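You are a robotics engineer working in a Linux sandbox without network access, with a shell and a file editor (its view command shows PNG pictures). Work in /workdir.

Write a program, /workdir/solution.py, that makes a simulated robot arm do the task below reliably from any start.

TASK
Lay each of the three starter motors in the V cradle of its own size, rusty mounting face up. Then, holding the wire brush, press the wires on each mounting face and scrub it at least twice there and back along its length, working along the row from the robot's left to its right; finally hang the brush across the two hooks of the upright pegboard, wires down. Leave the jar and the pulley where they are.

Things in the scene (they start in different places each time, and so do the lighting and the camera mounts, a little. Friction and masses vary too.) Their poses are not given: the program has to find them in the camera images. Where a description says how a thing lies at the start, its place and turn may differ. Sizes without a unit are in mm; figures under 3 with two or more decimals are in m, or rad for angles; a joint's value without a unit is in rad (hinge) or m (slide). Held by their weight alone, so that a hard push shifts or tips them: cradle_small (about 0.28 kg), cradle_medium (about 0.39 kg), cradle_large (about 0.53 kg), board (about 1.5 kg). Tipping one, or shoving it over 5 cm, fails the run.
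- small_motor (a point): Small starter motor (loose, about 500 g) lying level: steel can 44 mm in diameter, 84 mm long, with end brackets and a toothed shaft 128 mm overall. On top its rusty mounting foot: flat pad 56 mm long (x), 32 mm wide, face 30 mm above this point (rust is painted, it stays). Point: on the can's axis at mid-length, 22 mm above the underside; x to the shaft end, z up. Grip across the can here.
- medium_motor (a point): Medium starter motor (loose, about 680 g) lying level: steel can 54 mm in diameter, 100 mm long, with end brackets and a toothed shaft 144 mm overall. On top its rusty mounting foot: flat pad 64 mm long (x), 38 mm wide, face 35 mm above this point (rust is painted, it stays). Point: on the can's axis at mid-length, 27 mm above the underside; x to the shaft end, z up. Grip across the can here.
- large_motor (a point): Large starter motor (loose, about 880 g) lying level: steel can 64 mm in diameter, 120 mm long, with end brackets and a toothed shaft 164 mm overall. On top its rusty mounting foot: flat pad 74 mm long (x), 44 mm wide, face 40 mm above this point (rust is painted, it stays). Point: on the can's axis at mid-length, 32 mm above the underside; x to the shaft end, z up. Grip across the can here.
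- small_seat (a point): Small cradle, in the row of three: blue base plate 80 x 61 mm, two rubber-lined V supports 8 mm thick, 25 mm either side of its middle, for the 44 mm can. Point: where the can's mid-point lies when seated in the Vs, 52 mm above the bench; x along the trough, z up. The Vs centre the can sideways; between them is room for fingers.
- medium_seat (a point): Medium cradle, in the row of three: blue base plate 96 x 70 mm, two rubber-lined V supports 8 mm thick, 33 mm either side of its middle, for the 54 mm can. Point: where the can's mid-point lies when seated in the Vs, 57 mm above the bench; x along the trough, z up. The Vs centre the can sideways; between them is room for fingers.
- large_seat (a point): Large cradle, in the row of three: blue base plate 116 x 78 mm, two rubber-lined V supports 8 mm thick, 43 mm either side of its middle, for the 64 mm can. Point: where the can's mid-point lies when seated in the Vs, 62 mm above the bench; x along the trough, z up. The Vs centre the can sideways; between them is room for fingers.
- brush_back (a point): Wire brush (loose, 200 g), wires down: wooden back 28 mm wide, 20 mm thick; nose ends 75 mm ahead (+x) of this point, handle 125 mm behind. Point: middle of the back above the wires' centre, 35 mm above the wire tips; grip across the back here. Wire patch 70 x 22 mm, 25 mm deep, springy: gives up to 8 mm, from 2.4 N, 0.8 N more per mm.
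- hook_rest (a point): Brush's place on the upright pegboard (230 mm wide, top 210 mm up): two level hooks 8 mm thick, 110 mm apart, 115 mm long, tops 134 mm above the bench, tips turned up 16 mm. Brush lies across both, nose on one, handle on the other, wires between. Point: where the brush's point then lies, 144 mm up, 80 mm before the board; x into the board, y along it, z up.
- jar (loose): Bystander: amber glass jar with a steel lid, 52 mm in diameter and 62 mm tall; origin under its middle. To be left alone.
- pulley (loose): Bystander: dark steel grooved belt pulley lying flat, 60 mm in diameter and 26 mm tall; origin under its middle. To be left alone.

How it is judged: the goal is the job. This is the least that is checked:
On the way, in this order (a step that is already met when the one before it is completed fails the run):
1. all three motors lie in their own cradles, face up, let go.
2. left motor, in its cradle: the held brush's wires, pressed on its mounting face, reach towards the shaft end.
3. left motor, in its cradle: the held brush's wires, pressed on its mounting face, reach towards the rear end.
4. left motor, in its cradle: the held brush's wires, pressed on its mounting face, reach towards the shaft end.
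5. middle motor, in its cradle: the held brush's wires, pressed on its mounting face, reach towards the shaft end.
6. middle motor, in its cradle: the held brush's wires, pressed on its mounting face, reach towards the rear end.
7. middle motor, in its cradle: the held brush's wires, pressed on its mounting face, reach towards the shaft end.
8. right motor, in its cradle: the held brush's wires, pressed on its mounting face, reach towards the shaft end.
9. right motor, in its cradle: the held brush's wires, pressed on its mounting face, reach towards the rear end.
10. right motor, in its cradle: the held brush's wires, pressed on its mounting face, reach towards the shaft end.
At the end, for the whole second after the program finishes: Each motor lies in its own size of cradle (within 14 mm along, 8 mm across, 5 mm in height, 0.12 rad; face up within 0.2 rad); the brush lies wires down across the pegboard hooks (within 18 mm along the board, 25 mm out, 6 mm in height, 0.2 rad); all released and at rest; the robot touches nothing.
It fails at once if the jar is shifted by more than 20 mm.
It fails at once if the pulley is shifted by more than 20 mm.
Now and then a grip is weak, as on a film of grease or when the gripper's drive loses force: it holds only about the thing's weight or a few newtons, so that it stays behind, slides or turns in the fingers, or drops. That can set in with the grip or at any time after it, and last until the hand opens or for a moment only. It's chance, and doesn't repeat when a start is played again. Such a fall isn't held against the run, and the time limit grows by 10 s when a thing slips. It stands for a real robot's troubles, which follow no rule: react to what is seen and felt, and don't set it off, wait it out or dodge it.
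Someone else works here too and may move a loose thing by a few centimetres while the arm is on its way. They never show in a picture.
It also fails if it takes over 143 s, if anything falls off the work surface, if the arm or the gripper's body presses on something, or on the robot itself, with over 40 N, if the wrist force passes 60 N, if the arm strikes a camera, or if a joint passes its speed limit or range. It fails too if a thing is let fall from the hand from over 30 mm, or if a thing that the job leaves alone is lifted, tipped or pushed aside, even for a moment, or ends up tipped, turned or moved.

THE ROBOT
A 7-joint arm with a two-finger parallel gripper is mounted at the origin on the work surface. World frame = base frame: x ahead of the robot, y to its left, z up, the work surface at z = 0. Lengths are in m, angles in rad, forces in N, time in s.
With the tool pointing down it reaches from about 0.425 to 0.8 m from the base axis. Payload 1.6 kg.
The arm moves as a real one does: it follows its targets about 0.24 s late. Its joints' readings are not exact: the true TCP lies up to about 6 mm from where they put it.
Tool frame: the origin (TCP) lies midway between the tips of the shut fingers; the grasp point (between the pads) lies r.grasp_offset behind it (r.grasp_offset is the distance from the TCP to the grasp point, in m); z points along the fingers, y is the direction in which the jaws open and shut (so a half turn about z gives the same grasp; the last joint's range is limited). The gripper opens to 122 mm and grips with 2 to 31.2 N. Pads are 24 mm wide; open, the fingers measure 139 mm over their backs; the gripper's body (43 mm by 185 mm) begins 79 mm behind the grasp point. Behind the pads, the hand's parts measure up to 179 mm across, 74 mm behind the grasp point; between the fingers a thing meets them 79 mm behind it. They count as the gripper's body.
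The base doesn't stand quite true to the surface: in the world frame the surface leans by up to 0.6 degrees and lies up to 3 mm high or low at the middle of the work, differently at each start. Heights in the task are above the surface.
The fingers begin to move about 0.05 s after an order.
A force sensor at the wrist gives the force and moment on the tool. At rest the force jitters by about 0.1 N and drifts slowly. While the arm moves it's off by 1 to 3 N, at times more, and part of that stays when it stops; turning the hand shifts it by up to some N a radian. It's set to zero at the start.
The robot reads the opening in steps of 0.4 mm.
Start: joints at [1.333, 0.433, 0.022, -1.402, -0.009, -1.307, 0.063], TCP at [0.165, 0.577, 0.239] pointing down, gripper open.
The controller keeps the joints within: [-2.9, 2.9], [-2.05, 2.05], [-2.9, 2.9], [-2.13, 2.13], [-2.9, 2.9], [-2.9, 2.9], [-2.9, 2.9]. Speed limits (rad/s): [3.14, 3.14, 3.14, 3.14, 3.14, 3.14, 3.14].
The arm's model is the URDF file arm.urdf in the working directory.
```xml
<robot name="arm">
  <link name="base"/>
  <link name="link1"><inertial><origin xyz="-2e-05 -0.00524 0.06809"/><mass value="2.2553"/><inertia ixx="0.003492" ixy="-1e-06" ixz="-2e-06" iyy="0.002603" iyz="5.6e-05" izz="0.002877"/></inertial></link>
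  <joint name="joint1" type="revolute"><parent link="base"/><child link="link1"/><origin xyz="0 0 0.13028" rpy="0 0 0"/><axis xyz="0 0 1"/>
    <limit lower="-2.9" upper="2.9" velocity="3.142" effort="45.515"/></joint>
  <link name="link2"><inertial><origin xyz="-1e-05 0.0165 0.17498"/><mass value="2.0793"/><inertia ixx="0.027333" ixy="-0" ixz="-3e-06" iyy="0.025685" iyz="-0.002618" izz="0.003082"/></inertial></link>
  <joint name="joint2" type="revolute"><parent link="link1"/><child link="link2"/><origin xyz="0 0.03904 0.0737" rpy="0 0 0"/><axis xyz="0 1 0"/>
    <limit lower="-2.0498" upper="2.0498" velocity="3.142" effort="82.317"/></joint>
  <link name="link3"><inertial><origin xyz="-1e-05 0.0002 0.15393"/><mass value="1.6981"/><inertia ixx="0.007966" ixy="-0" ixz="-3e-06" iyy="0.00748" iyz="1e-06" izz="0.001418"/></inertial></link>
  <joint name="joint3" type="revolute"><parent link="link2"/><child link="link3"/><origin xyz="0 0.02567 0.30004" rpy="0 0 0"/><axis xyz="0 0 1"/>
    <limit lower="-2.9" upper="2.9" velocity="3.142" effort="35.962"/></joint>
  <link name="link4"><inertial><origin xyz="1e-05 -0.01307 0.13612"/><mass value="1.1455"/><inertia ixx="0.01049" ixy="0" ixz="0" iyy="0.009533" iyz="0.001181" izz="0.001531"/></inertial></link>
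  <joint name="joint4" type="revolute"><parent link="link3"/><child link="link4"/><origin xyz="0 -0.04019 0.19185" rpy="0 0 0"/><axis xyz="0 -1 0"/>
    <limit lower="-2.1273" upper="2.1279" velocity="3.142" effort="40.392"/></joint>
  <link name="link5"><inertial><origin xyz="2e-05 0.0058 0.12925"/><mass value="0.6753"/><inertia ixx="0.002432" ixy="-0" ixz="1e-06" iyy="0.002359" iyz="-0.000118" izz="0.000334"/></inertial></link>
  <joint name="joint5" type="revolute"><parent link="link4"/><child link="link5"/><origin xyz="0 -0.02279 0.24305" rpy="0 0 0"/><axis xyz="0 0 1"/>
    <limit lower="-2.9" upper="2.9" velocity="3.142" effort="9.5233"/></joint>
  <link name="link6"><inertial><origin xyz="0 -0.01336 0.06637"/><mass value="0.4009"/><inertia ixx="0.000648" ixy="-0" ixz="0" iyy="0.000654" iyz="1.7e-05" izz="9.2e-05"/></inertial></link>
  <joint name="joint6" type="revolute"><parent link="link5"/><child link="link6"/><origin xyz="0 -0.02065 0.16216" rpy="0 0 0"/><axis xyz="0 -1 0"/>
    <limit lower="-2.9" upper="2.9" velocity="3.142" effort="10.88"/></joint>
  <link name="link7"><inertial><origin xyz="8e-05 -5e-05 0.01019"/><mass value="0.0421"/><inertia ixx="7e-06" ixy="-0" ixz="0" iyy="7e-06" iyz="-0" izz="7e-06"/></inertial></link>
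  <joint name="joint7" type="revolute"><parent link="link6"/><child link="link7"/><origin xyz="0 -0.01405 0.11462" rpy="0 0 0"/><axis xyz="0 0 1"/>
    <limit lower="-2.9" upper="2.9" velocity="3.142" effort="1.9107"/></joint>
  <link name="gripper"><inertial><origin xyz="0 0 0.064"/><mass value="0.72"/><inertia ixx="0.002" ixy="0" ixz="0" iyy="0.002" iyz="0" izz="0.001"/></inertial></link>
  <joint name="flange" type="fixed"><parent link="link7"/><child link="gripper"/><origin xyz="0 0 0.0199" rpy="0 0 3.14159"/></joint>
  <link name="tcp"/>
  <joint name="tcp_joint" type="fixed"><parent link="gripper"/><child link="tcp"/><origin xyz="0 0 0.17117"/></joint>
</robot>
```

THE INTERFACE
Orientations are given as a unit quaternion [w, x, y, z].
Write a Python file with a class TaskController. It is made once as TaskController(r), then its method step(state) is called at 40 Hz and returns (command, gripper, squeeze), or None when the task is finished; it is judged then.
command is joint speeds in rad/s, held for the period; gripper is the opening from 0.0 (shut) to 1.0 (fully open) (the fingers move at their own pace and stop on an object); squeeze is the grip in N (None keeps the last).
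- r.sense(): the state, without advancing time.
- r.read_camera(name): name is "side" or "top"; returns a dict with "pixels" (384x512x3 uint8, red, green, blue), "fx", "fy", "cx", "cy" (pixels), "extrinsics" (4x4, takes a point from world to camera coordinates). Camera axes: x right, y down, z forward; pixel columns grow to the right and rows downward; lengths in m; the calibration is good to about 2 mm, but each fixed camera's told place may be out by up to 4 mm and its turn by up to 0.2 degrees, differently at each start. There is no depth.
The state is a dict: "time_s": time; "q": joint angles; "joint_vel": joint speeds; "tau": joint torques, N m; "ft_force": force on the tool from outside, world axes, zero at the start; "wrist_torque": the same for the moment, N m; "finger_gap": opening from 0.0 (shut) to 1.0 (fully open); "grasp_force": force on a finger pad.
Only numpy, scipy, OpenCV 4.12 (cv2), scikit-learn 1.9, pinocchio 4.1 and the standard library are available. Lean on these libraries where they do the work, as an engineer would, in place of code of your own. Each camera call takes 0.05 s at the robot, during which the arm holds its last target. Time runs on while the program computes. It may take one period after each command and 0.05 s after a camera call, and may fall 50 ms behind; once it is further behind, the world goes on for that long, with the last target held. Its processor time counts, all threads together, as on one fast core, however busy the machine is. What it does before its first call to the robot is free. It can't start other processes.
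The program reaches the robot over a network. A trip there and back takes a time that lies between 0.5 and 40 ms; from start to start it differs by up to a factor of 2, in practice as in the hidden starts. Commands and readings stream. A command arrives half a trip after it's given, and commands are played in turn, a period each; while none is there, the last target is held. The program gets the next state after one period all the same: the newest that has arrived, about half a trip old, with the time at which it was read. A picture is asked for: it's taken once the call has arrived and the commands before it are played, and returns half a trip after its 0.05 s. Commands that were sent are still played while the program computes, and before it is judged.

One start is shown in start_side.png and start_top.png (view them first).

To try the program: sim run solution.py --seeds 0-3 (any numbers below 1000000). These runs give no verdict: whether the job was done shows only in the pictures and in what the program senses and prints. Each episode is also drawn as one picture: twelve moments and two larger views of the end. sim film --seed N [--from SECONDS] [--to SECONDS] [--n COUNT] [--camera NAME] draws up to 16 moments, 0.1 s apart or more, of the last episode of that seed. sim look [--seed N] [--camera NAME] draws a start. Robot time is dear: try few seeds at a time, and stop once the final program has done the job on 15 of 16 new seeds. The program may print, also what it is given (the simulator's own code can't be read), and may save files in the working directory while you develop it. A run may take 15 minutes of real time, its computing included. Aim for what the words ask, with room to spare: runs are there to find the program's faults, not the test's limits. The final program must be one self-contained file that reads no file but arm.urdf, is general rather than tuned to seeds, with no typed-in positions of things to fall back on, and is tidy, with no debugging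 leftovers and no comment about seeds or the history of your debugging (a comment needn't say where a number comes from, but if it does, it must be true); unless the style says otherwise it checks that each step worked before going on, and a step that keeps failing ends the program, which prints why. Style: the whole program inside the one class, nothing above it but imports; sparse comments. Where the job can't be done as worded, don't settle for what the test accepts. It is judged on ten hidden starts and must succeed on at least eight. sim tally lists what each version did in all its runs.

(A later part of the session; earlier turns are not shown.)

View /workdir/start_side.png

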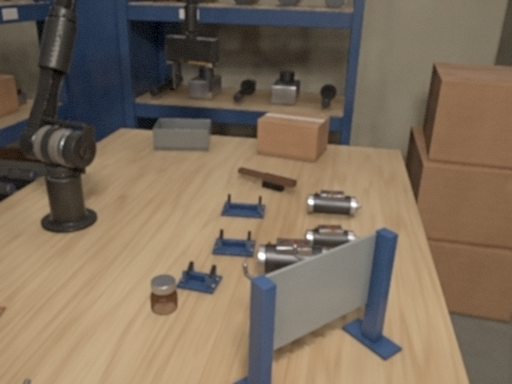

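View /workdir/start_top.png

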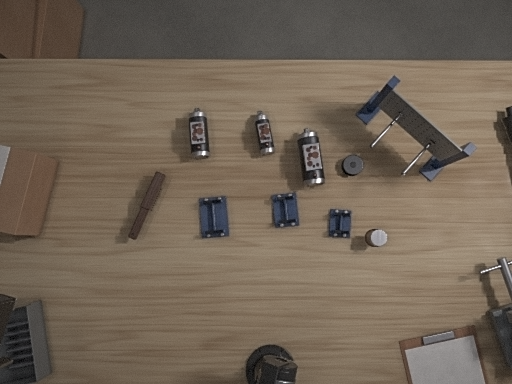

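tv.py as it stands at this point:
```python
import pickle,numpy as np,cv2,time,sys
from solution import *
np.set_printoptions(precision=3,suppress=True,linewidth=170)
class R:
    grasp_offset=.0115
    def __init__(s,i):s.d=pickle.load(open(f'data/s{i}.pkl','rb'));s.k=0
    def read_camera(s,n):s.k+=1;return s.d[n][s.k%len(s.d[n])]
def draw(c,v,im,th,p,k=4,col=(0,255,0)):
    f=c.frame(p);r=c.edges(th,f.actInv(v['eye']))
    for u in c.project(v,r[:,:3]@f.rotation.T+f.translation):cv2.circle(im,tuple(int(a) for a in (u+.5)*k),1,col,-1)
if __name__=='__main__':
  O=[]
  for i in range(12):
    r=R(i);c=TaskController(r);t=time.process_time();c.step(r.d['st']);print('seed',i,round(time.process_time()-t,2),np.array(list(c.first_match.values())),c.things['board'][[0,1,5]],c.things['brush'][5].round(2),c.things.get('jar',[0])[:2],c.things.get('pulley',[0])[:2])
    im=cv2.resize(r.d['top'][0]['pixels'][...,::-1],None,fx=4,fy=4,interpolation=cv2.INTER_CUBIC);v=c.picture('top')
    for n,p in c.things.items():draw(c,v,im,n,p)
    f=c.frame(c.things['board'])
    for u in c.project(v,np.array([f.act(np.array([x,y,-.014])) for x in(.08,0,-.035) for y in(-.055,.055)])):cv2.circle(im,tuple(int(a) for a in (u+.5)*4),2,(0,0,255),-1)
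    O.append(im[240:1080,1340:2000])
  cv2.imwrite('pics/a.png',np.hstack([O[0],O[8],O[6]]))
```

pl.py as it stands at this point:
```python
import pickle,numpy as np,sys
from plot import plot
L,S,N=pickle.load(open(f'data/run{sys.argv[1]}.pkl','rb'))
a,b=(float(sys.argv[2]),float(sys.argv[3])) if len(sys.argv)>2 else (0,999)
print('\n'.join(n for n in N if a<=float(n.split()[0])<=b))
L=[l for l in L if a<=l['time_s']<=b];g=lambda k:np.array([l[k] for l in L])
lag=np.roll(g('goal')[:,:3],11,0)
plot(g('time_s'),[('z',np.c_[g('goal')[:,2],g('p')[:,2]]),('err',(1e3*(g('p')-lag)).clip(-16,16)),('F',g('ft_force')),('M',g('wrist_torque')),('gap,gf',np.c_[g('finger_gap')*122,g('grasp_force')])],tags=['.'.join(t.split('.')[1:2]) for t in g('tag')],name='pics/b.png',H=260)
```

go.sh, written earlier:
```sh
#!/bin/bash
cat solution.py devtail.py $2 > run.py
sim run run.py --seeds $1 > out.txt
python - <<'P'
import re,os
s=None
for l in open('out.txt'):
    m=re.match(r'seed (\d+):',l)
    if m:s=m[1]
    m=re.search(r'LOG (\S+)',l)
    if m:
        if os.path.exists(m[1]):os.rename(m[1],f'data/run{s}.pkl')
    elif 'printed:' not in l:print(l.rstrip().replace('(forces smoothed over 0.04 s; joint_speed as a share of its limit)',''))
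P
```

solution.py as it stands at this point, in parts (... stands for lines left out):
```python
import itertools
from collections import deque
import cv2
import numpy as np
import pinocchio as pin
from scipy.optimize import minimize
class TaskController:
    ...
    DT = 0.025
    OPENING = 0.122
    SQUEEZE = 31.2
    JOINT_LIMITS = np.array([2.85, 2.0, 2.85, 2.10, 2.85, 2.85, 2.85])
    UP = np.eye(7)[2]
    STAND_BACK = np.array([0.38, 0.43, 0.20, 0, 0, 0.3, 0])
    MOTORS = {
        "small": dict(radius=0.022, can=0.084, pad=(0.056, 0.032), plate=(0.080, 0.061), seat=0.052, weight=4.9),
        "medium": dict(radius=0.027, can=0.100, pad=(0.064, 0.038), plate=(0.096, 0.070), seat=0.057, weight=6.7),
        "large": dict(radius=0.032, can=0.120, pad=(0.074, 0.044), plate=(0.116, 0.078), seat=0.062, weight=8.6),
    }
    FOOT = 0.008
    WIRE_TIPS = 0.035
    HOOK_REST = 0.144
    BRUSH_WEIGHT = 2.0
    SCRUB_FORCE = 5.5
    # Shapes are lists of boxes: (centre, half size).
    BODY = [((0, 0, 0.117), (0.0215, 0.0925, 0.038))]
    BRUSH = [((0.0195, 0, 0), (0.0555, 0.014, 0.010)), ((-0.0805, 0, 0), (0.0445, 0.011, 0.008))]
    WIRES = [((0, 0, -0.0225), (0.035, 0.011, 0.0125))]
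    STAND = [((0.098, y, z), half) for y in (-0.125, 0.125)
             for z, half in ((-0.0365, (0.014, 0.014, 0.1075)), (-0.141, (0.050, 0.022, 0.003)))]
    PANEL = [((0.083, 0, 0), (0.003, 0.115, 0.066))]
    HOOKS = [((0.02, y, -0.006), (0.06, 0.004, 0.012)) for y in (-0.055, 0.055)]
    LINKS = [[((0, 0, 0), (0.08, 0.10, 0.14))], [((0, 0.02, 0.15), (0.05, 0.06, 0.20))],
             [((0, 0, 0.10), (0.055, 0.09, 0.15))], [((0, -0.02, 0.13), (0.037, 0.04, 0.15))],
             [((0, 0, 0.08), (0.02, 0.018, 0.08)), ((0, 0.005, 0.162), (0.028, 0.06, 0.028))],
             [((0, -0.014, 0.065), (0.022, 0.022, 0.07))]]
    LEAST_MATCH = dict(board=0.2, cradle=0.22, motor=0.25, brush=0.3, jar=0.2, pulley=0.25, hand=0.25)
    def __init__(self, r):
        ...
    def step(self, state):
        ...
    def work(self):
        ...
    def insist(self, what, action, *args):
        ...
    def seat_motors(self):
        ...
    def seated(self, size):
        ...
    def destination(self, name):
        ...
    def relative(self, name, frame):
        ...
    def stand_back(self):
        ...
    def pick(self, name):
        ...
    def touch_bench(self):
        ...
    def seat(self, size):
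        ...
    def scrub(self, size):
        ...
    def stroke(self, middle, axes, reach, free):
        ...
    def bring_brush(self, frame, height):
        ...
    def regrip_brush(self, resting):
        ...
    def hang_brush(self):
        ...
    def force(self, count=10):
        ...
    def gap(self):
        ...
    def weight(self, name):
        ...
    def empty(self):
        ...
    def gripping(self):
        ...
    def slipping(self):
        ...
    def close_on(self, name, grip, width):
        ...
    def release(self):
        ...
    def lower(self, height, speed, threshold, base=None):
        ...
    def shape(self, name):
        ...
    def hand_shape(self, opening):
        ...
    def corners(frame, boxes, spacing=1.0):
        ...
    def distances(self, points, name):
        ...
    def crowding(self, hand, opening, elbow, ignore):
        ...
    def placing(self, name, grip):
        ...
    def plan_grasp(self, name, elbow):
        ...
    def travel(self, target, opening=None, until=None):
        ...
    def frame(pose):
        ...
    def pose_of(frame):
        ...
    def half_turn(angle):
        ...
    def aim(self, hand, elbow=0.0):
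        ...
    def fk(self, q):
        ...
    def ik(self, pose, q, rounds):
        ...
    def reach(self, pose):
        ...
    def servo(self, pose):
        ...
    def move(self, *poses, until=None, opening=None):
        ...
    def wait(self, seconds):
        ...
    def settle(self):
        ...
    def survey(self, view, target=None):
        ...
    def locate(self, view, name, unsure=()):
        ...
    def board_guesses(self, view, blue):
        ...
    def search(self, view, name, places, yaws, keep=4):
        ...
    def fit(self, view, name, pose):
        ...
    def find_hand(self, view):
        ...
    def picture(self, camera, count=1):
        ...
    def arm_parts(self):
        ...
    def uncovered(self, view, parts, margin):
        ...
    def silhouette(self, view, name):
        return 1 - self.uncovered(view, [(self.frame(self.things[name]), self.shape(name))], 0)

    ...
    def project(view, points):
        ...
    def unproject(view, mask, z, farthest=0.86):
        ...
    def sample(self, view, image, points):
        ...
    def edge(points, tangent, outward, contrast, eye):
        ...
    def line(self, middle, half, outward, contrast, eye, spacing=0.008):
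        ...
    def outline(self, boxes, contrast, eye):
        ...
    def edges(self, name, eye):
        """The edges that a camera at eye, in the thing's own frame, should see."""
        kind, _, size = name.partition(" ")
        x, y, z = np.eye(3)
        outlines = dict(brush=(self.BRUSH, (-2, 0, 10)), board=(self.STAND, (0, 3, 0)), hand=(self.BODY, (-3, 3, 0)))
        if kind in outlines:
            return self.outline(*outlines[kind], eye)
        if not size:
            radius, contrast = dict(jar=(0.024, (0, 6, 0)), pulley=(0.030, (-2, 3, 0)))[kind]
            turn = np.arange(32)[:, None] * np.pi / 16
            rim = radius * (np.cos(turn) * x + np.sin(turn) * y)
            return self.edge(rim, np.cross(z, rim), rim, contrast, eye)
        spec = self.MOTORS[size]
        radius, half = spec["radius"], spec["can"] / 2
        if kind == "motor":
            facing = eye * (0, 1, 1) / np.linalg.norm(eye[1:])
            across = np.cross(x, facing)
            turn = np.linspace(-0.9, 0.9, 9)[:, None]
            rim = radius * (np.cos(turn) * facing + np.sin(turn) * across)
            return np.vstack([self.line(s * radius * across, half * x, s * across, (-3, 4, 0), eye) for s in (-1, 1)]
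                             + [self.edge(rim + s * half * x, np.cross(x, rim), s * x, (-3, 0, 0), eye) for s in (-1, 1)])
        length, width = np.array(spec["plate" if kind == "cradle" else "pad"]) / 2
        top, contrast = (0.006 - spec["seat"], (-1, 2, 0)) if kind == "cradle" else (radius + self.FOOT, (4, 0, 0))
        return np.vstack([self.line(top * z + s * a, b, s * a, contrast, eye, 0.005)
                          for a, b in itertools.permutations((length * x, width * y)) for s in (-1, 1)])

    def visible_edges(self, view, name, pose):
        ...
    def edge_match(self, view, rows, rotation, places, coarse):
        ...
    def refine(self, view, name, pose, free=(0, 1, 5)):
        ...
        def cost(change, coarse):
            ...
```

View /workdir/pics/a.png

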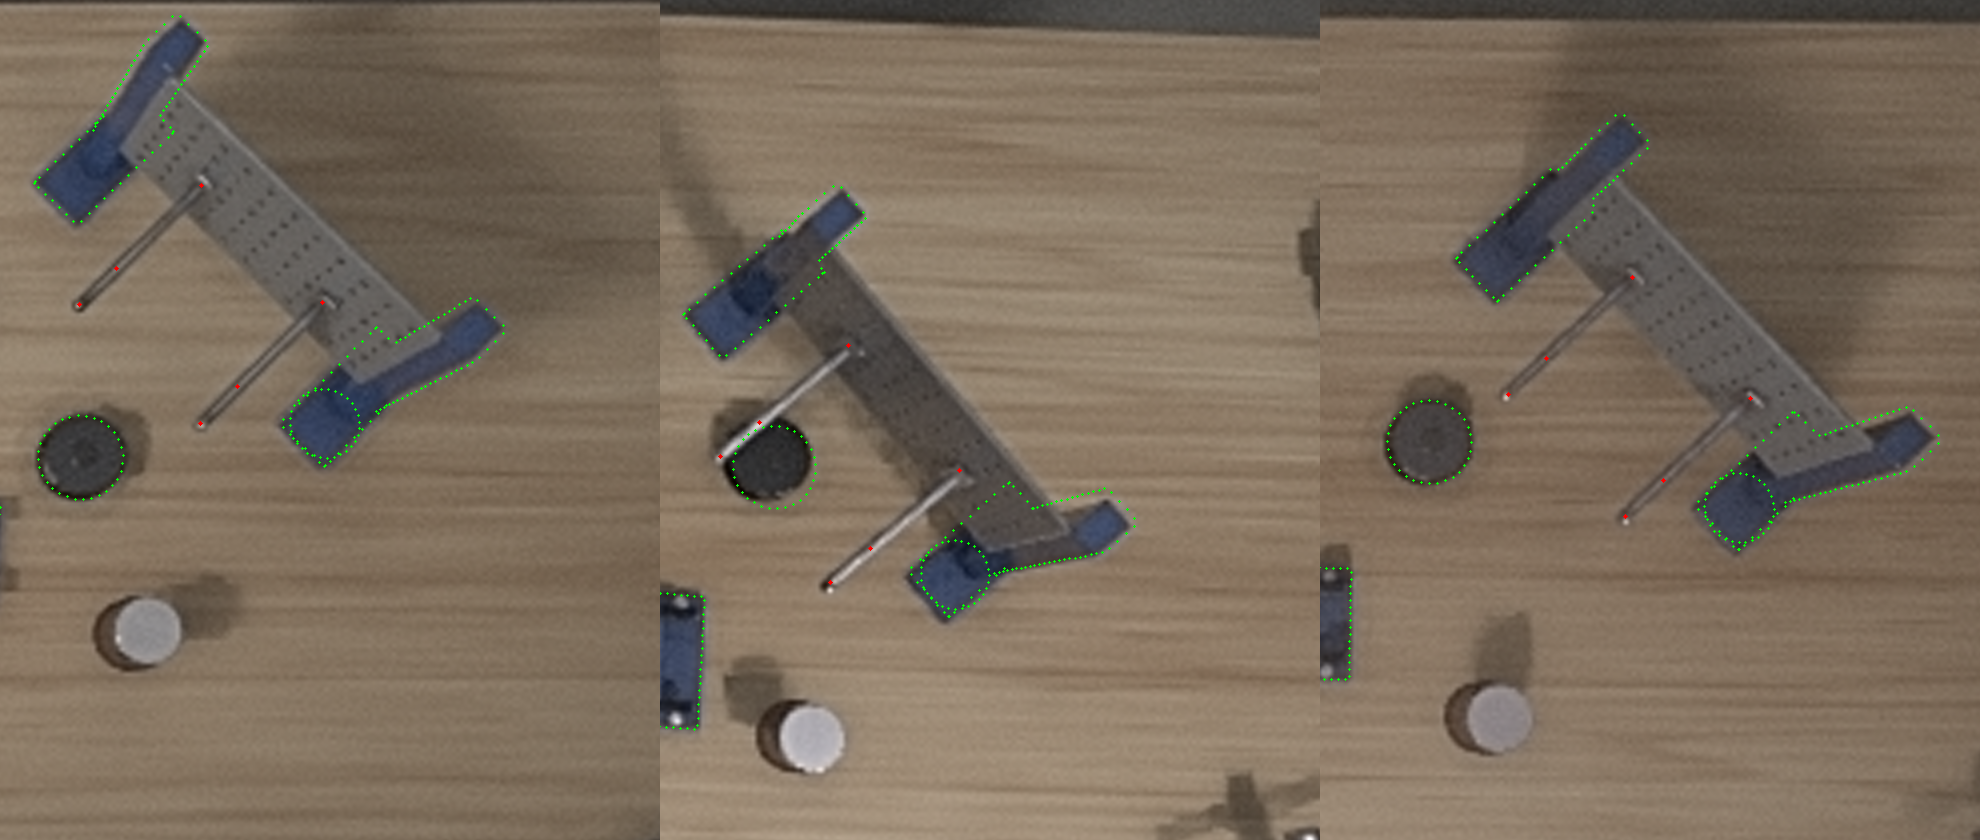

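```bash
cd /workdir; python - <<'E'
s=open('solution.py').read()
s=s.replace("self.shape(name))], 0)","self.shape(name))], 0.008)")
s=s.replace("(0.014, 0.014, 0.1075)","(0.012, 0.012, 0.1075)")
s=s.replace("board=(self.STAND, (0, 3, 0)), hand=(self.BODY, (-3, 3, 0)))","hand=(self.BODY, (-3, 3, 0)),\n                        board=(self.STAND + self.PANEL, (-0.5, 5, 0)))")
open('solution.py','w').write(s)
E
OMP_NUM_THREADS=1 python tv.py; time ./go.sh 0-1; python pl.py 1; python pl.py 0
```

View /workdir/pics/b.png

```text
seed 0 0.6 [0.451 0.389 0.383 0.359 0.516 0.525 0.452 0.545 0.374 0.475] [ 0.629 -0.289 -0.811] 0.2 [ 0.434 -0.279] [ 0.559 -0.244]
seed 1 0.61 [0.447 0.407 0.347 0.363 0.466 0.427 0.424 0.492 0.376 0.429] [ 0.504 -0.319 -0.715] 0.4 [ 0.415 -0.275] [ 0.537 -0.246]
seed 2 0.66 [0.421 0.389 0.379 0.36  0.482 0.476 0.456 0.533 0.388 0.396] [ 0.541 -0.282 -0.957] 0.3 [ 0.443 -0.249] [ 0.534 -0.24 ]
seed 3 0.62 [0.417 0.36  0.372 0.355 0.526 0.489 0.464 0.456 0.386 0.415] [ 0.516 -0.335 -0.796] 0.32 [ 0.398 -0.276] [ 0.528 -0.248]
seed 4 0.63 [0.429 0.386 0.371 0.374 0.531 0.527 0.441 0.507 0.397 0.425] [ 0.516 -0.28  -0.922] 0.15 [ 0.367 -0.307] [ 0.508 -0.275]
seed 5 0.58 [0.452 0.404 0.385 0.389 0.464 0.495 0.478 0.543 0.405 0.416] [ 0.575 -0.288 -0.98 ] 0.05 [ 0.39  -0.307] [ 0.492 -0.257]
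seed 6 0.55 [0.401 0.307 0.299 0.29  0.509 0.397 0.473 0.451 0.316 0.423] [ 0.579 -0.358 -0.822] -0.01 [ 0.382 -0.304] [ 0.578 -0.266]
seed 7 0.65 [0.386 0.389 0.367 0.377 0.541 0.516 0.443 0.562 0.412 0.376] [ 0.564 -0.314 -0.84 ] -0.05 [ 0.374 -0.302] [ 0.549 -0.249]
seed 8 0.65 [0.386 0.375 0.358 0.357 0.547 0.547 0.443 0.516 0.323 0.47 ] [ 0.53  -0.28  -0.852] -0.14 [ 0.363 -0.297] [ 0.556 -0.28 ]
seed 9 0.58 [0.43  0.405 0.394 0.375 0.504 0.468 0.463 0.583 0.407 0.422] [ 0.578 -0.278 -0.876] -0.38 [ 0.417 -0.278] [ 0.562 -0.212]
seed 10 0.65 [0.444 0.339 0.33  0.336 0.423 0.466 0.46  0.465 0.362 0.435] [ 0.525 -0.342 -0.795] 0.07 [ 0.389 -0.303] [ 0.536 -0.266]
seed 11 0.55 [0.43  0.388 0.376 0.378 0.522 0.513 0.502 0.515 0.373 0.416] [ 0.516 -0.312 -0.94 ] 0.26 [ 0.409 -0.32 ] [ 0.541 -0.284]
seed 0: ran (127.12 s, 1.11 s of it while the program computed)
  peaks : {'wrist_N': 10.06, 'joint_speed': 0.56}
    Trying to scrub the medium motor: the brush gave way in the fingers.
    Done: motors seated and scrubbed, brush on its hooks.
    motor large [ 0.403  0.     0.     0.075 -0.     0.001]
    motor medium [ 1.202 -0.003 -0.     0.007 -0.     0.006]
    motor small [ 0.578  0.    -0.    -0.106  0.001  0.009]
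    brush [-1.413  8.77   0.     0.    -0.     0.012]
seed 1: ran (101.17 s, 1.12 s of it while the program computed)
  peaks : {'wrist_N': 12.62, 'joint_speed': 0.62}
    Trying to seat the large motor: it did not meet the cradle.
    Trying to seat the large motor: it did not meet the cradle.
    Trying to seat the large motor: it did not meet the cradle.
    Trying to pick up the large motor: the grip is wrong or weak.
    Trying to pick up the large motor: the grip is wrong or weak.
    Trying to pick up the large motor: the grip is wrong or weak.
    Trying to pick up the large motor: the grip is wrong or weak.
    Trying to pick up the large motor: the grip is wrong or weak.
    Giving up: cannot pick up the large motor.
    motor large [ -6.65   -5.386 -30.     -0.253   0.     -0.011]
    motor medium [-0.139 -0.002 -0.     0.1   -0.001  0.009]
    motor small [ 1.572  0.002  0.     0.031  0.    -0.001]
    brush [ 498.21   476.167 -109.       0.       0.      -0.455]
seed 0 drawn, picture: /workdir/pics/film_16_0.png
seed 1 drawn, picture: /workdir/pics/film_16_1.png
2 run
3.7 shift [ 2.9 -8.   0. ] pick.settle 0.42
3.7 locate motor medium True [ 0.598  0.273  0.027  0.    -0.     0.124] moved 0.3
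3.7 grasp motor medium [0.   0.   0.   0.   0.05 0.  ] [0.054 0.076] 0.00s
12.2 shift [-2.3 -4.2  3.8] seat.settle 0.32
16.7 shift [ 1.3 -8.3  3.8] pick.settle 0.38
16.7 locate motor small True [ 0.6    0.105  0.022  0.     0.    -0.187] moved 0.2
16.7 grasp motor small [0.   0.   0.   0.   0.05 0.  ] [0.044 0.066] 0.00s
22.8 shift [ 0.9 -6.6  3.8] seat.settle 0.42
26.8 shift [ 0.2 -6.3  3.8] pick.settle 0.40
26.8 grasp motor large [0.   0.   0.   0.   0.05 0.  ] [0.064 0.086] 0.00s
33.3 shift [ -7.2 -13.5   3.8] seat.settle 0.28
37.1 locate motor large True [ 0.441  0.194  0.032  0.    -0.     0.013] moved 31.7
38.9 shift [ -8.  -10.5   3.8] pick.settle 0.27
38.9 grasp motor large [0.   0.   0.   0.   0.05 0.  ] [0.064 0.086] 0.00s
44.1 shift [ -3.1 -13.6   3.8] seat.settle 0.34
48.5 locate motor large True [ 0.451  0.184  0.032  0.161 -0.     0.007] moved 35.4
50.3 shift [ 1.6 -8.7  3.8] pick.settle 0.32
50.3 grasp motor large [0.   0.   0.   0.   0.05 0.  ] [0.064 0.086] 0.00s
56.9 shift [ -5.  -13.5   3.8] seat.settle 0.27
61.3 locate motor large True [ 0.437  0.169  0.032  0.162  0.    -0.007] moved 45.8
62.8 shift [-3.7 -8.5  3.8] pick.settle 0.33
62.8 grasp motor large [0.   0.   0.   0.   0.05 0.  ] [0.064 0.086] 0.00s
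68.7 shift [-3.7 -8.5  3.8] seat.settle 0.23
73.1 locate motor large True [ 0.44   0.197  0.032 -0.253  0.    -0.007] moved 31.2
75.0 shift [ -4.9 -13.6   3.8] pick.settle 0.28
75.0 grasp motor large [0.    0.    0.    0.16  0.049 0.008] [0.064 0.086] 0.01s
80.3 shift [ -4.9 -13.6   3.8] pick.settle 0.24
80.3 grasp motor large [0.    0.    0.    0.16  0.049 0.008] [0.064 0.086] 0.01s
85.4 shift [ -5.8 -10.9   3.8] pick.settle 0.26
85.4 grasp motor large [0.    0.    0.    0.16  0.049 0.008] [0.064 0.086] 0.01s
90.5 shift [ -5.8 -10.9   3.8] pick.settle 0.24
90.5 grasp motor large [0.    0.    0.    0.16  0.049 0.008] [0.064 0.086] 0.01s
95.7 shift [ -5.8 -10.9   3.8] pick.settle 0.24
95.7 grasp motor large [0.    0.    0.    0.16  0.049 0.008] [0.064 0.086] 0.02s
4.0 shift [-6.6 -4.6  0. ] pick.settle 0.51
4.0 locate motor small True [ 0.681  0.184  0.022  0.    -0.     0.175] moved 0.2
4.0 grasp motor small [0.   0.   0.   0.   0.05 0.  ] [0.044 0.066] 0.00s
12.3 shift [-7.4 -0.1  9. ] seat.settle 0.40
16.7 shift [-9.3 -3.   9. ] pick.settle 0.46
16.7 locate motor large True [ 0.679  0.092  0.032  0.    -0.     0.055] moved 0.1
16.7 grasp motor large [0.   0.   0.   0.   0.05 0.  ] [0.064 0.086] 0.00s
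23.1 shift [-9.3 -3.   9. ] seat.settle 0.23
28.0 shift [-10.6  -1.7   9. ] pick.settle 0.34
28.0 locate motor medium True [ 0.644 -0.11   0.027  0.     0.    -0.241] moved 0.3
28.0 grasp motor medium [ 0.     0.     0.    -0.162  0.148 -0.024] [0.054 0.076] 0.02s
34.0 shift [-10.6  -1.7   9. ] seat.settle 0.24
40.4 shift [-8.4  0.1  9. ] pick.settle 0.44
40.4 grasp motor small [0.   0.   0.   0.   0.05 0.  ] [0.044 0.066] 0.00s
45.9 shift [-12.7   0.9   9. ] seat.settle 0.38
52.8 shift [-8.6 -0.3  9. ] pick.settle 0.44
52.8 grasp motor small [0.    0.    0.    0.16  0.049 0.008] [0.044 0.066] 0.03s
58.2 shift [-7.6 -0.5  9. ] seat.settle 0.31
64.5 shift [-6.7 -6.9  9. ] scrub.pick.settle 0.42
64.5 locate brush True [ 0.489  0.38   0.035  0.    -0.     0.191] moved 0.8
64.5 grasp brush [-0.008  0.     0.002  0.     0.05   0.   ] [0.028 0.05 ] 0.00s
70.2 shift [-6.7 -6.9  9. ] scrub.bring_brush.settle 0.32
80.2 shift [-11.6  -2.1   9. ] scrub.bring_brush.settle 0.33
95.1 locate motor medium True [ 0.423  0.031  0.057  0.009 -0.001  0.041] moved 1.8
97.3 shift [-5.9 -2.6  9. ] scrub.pick.settle 0.34
97.3 grasp brush [-0.008  0.     0.002  0.     0.05   0.   ] [0.028 0.05 ] 0.00s
101.3 shift [-10.6  -2.7   9. ] scrub.bring_brush.settle 0.33
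110.9 shift [-13.4   0.6   9. ] scrub.bring_brush.settle 0.30
120.2 shift [-13.4   0.6   9. ] hang_brush.bring_brush.settle 0.30

real	2m11.425s
user	0m0.055s
sys	0m0.024s
```

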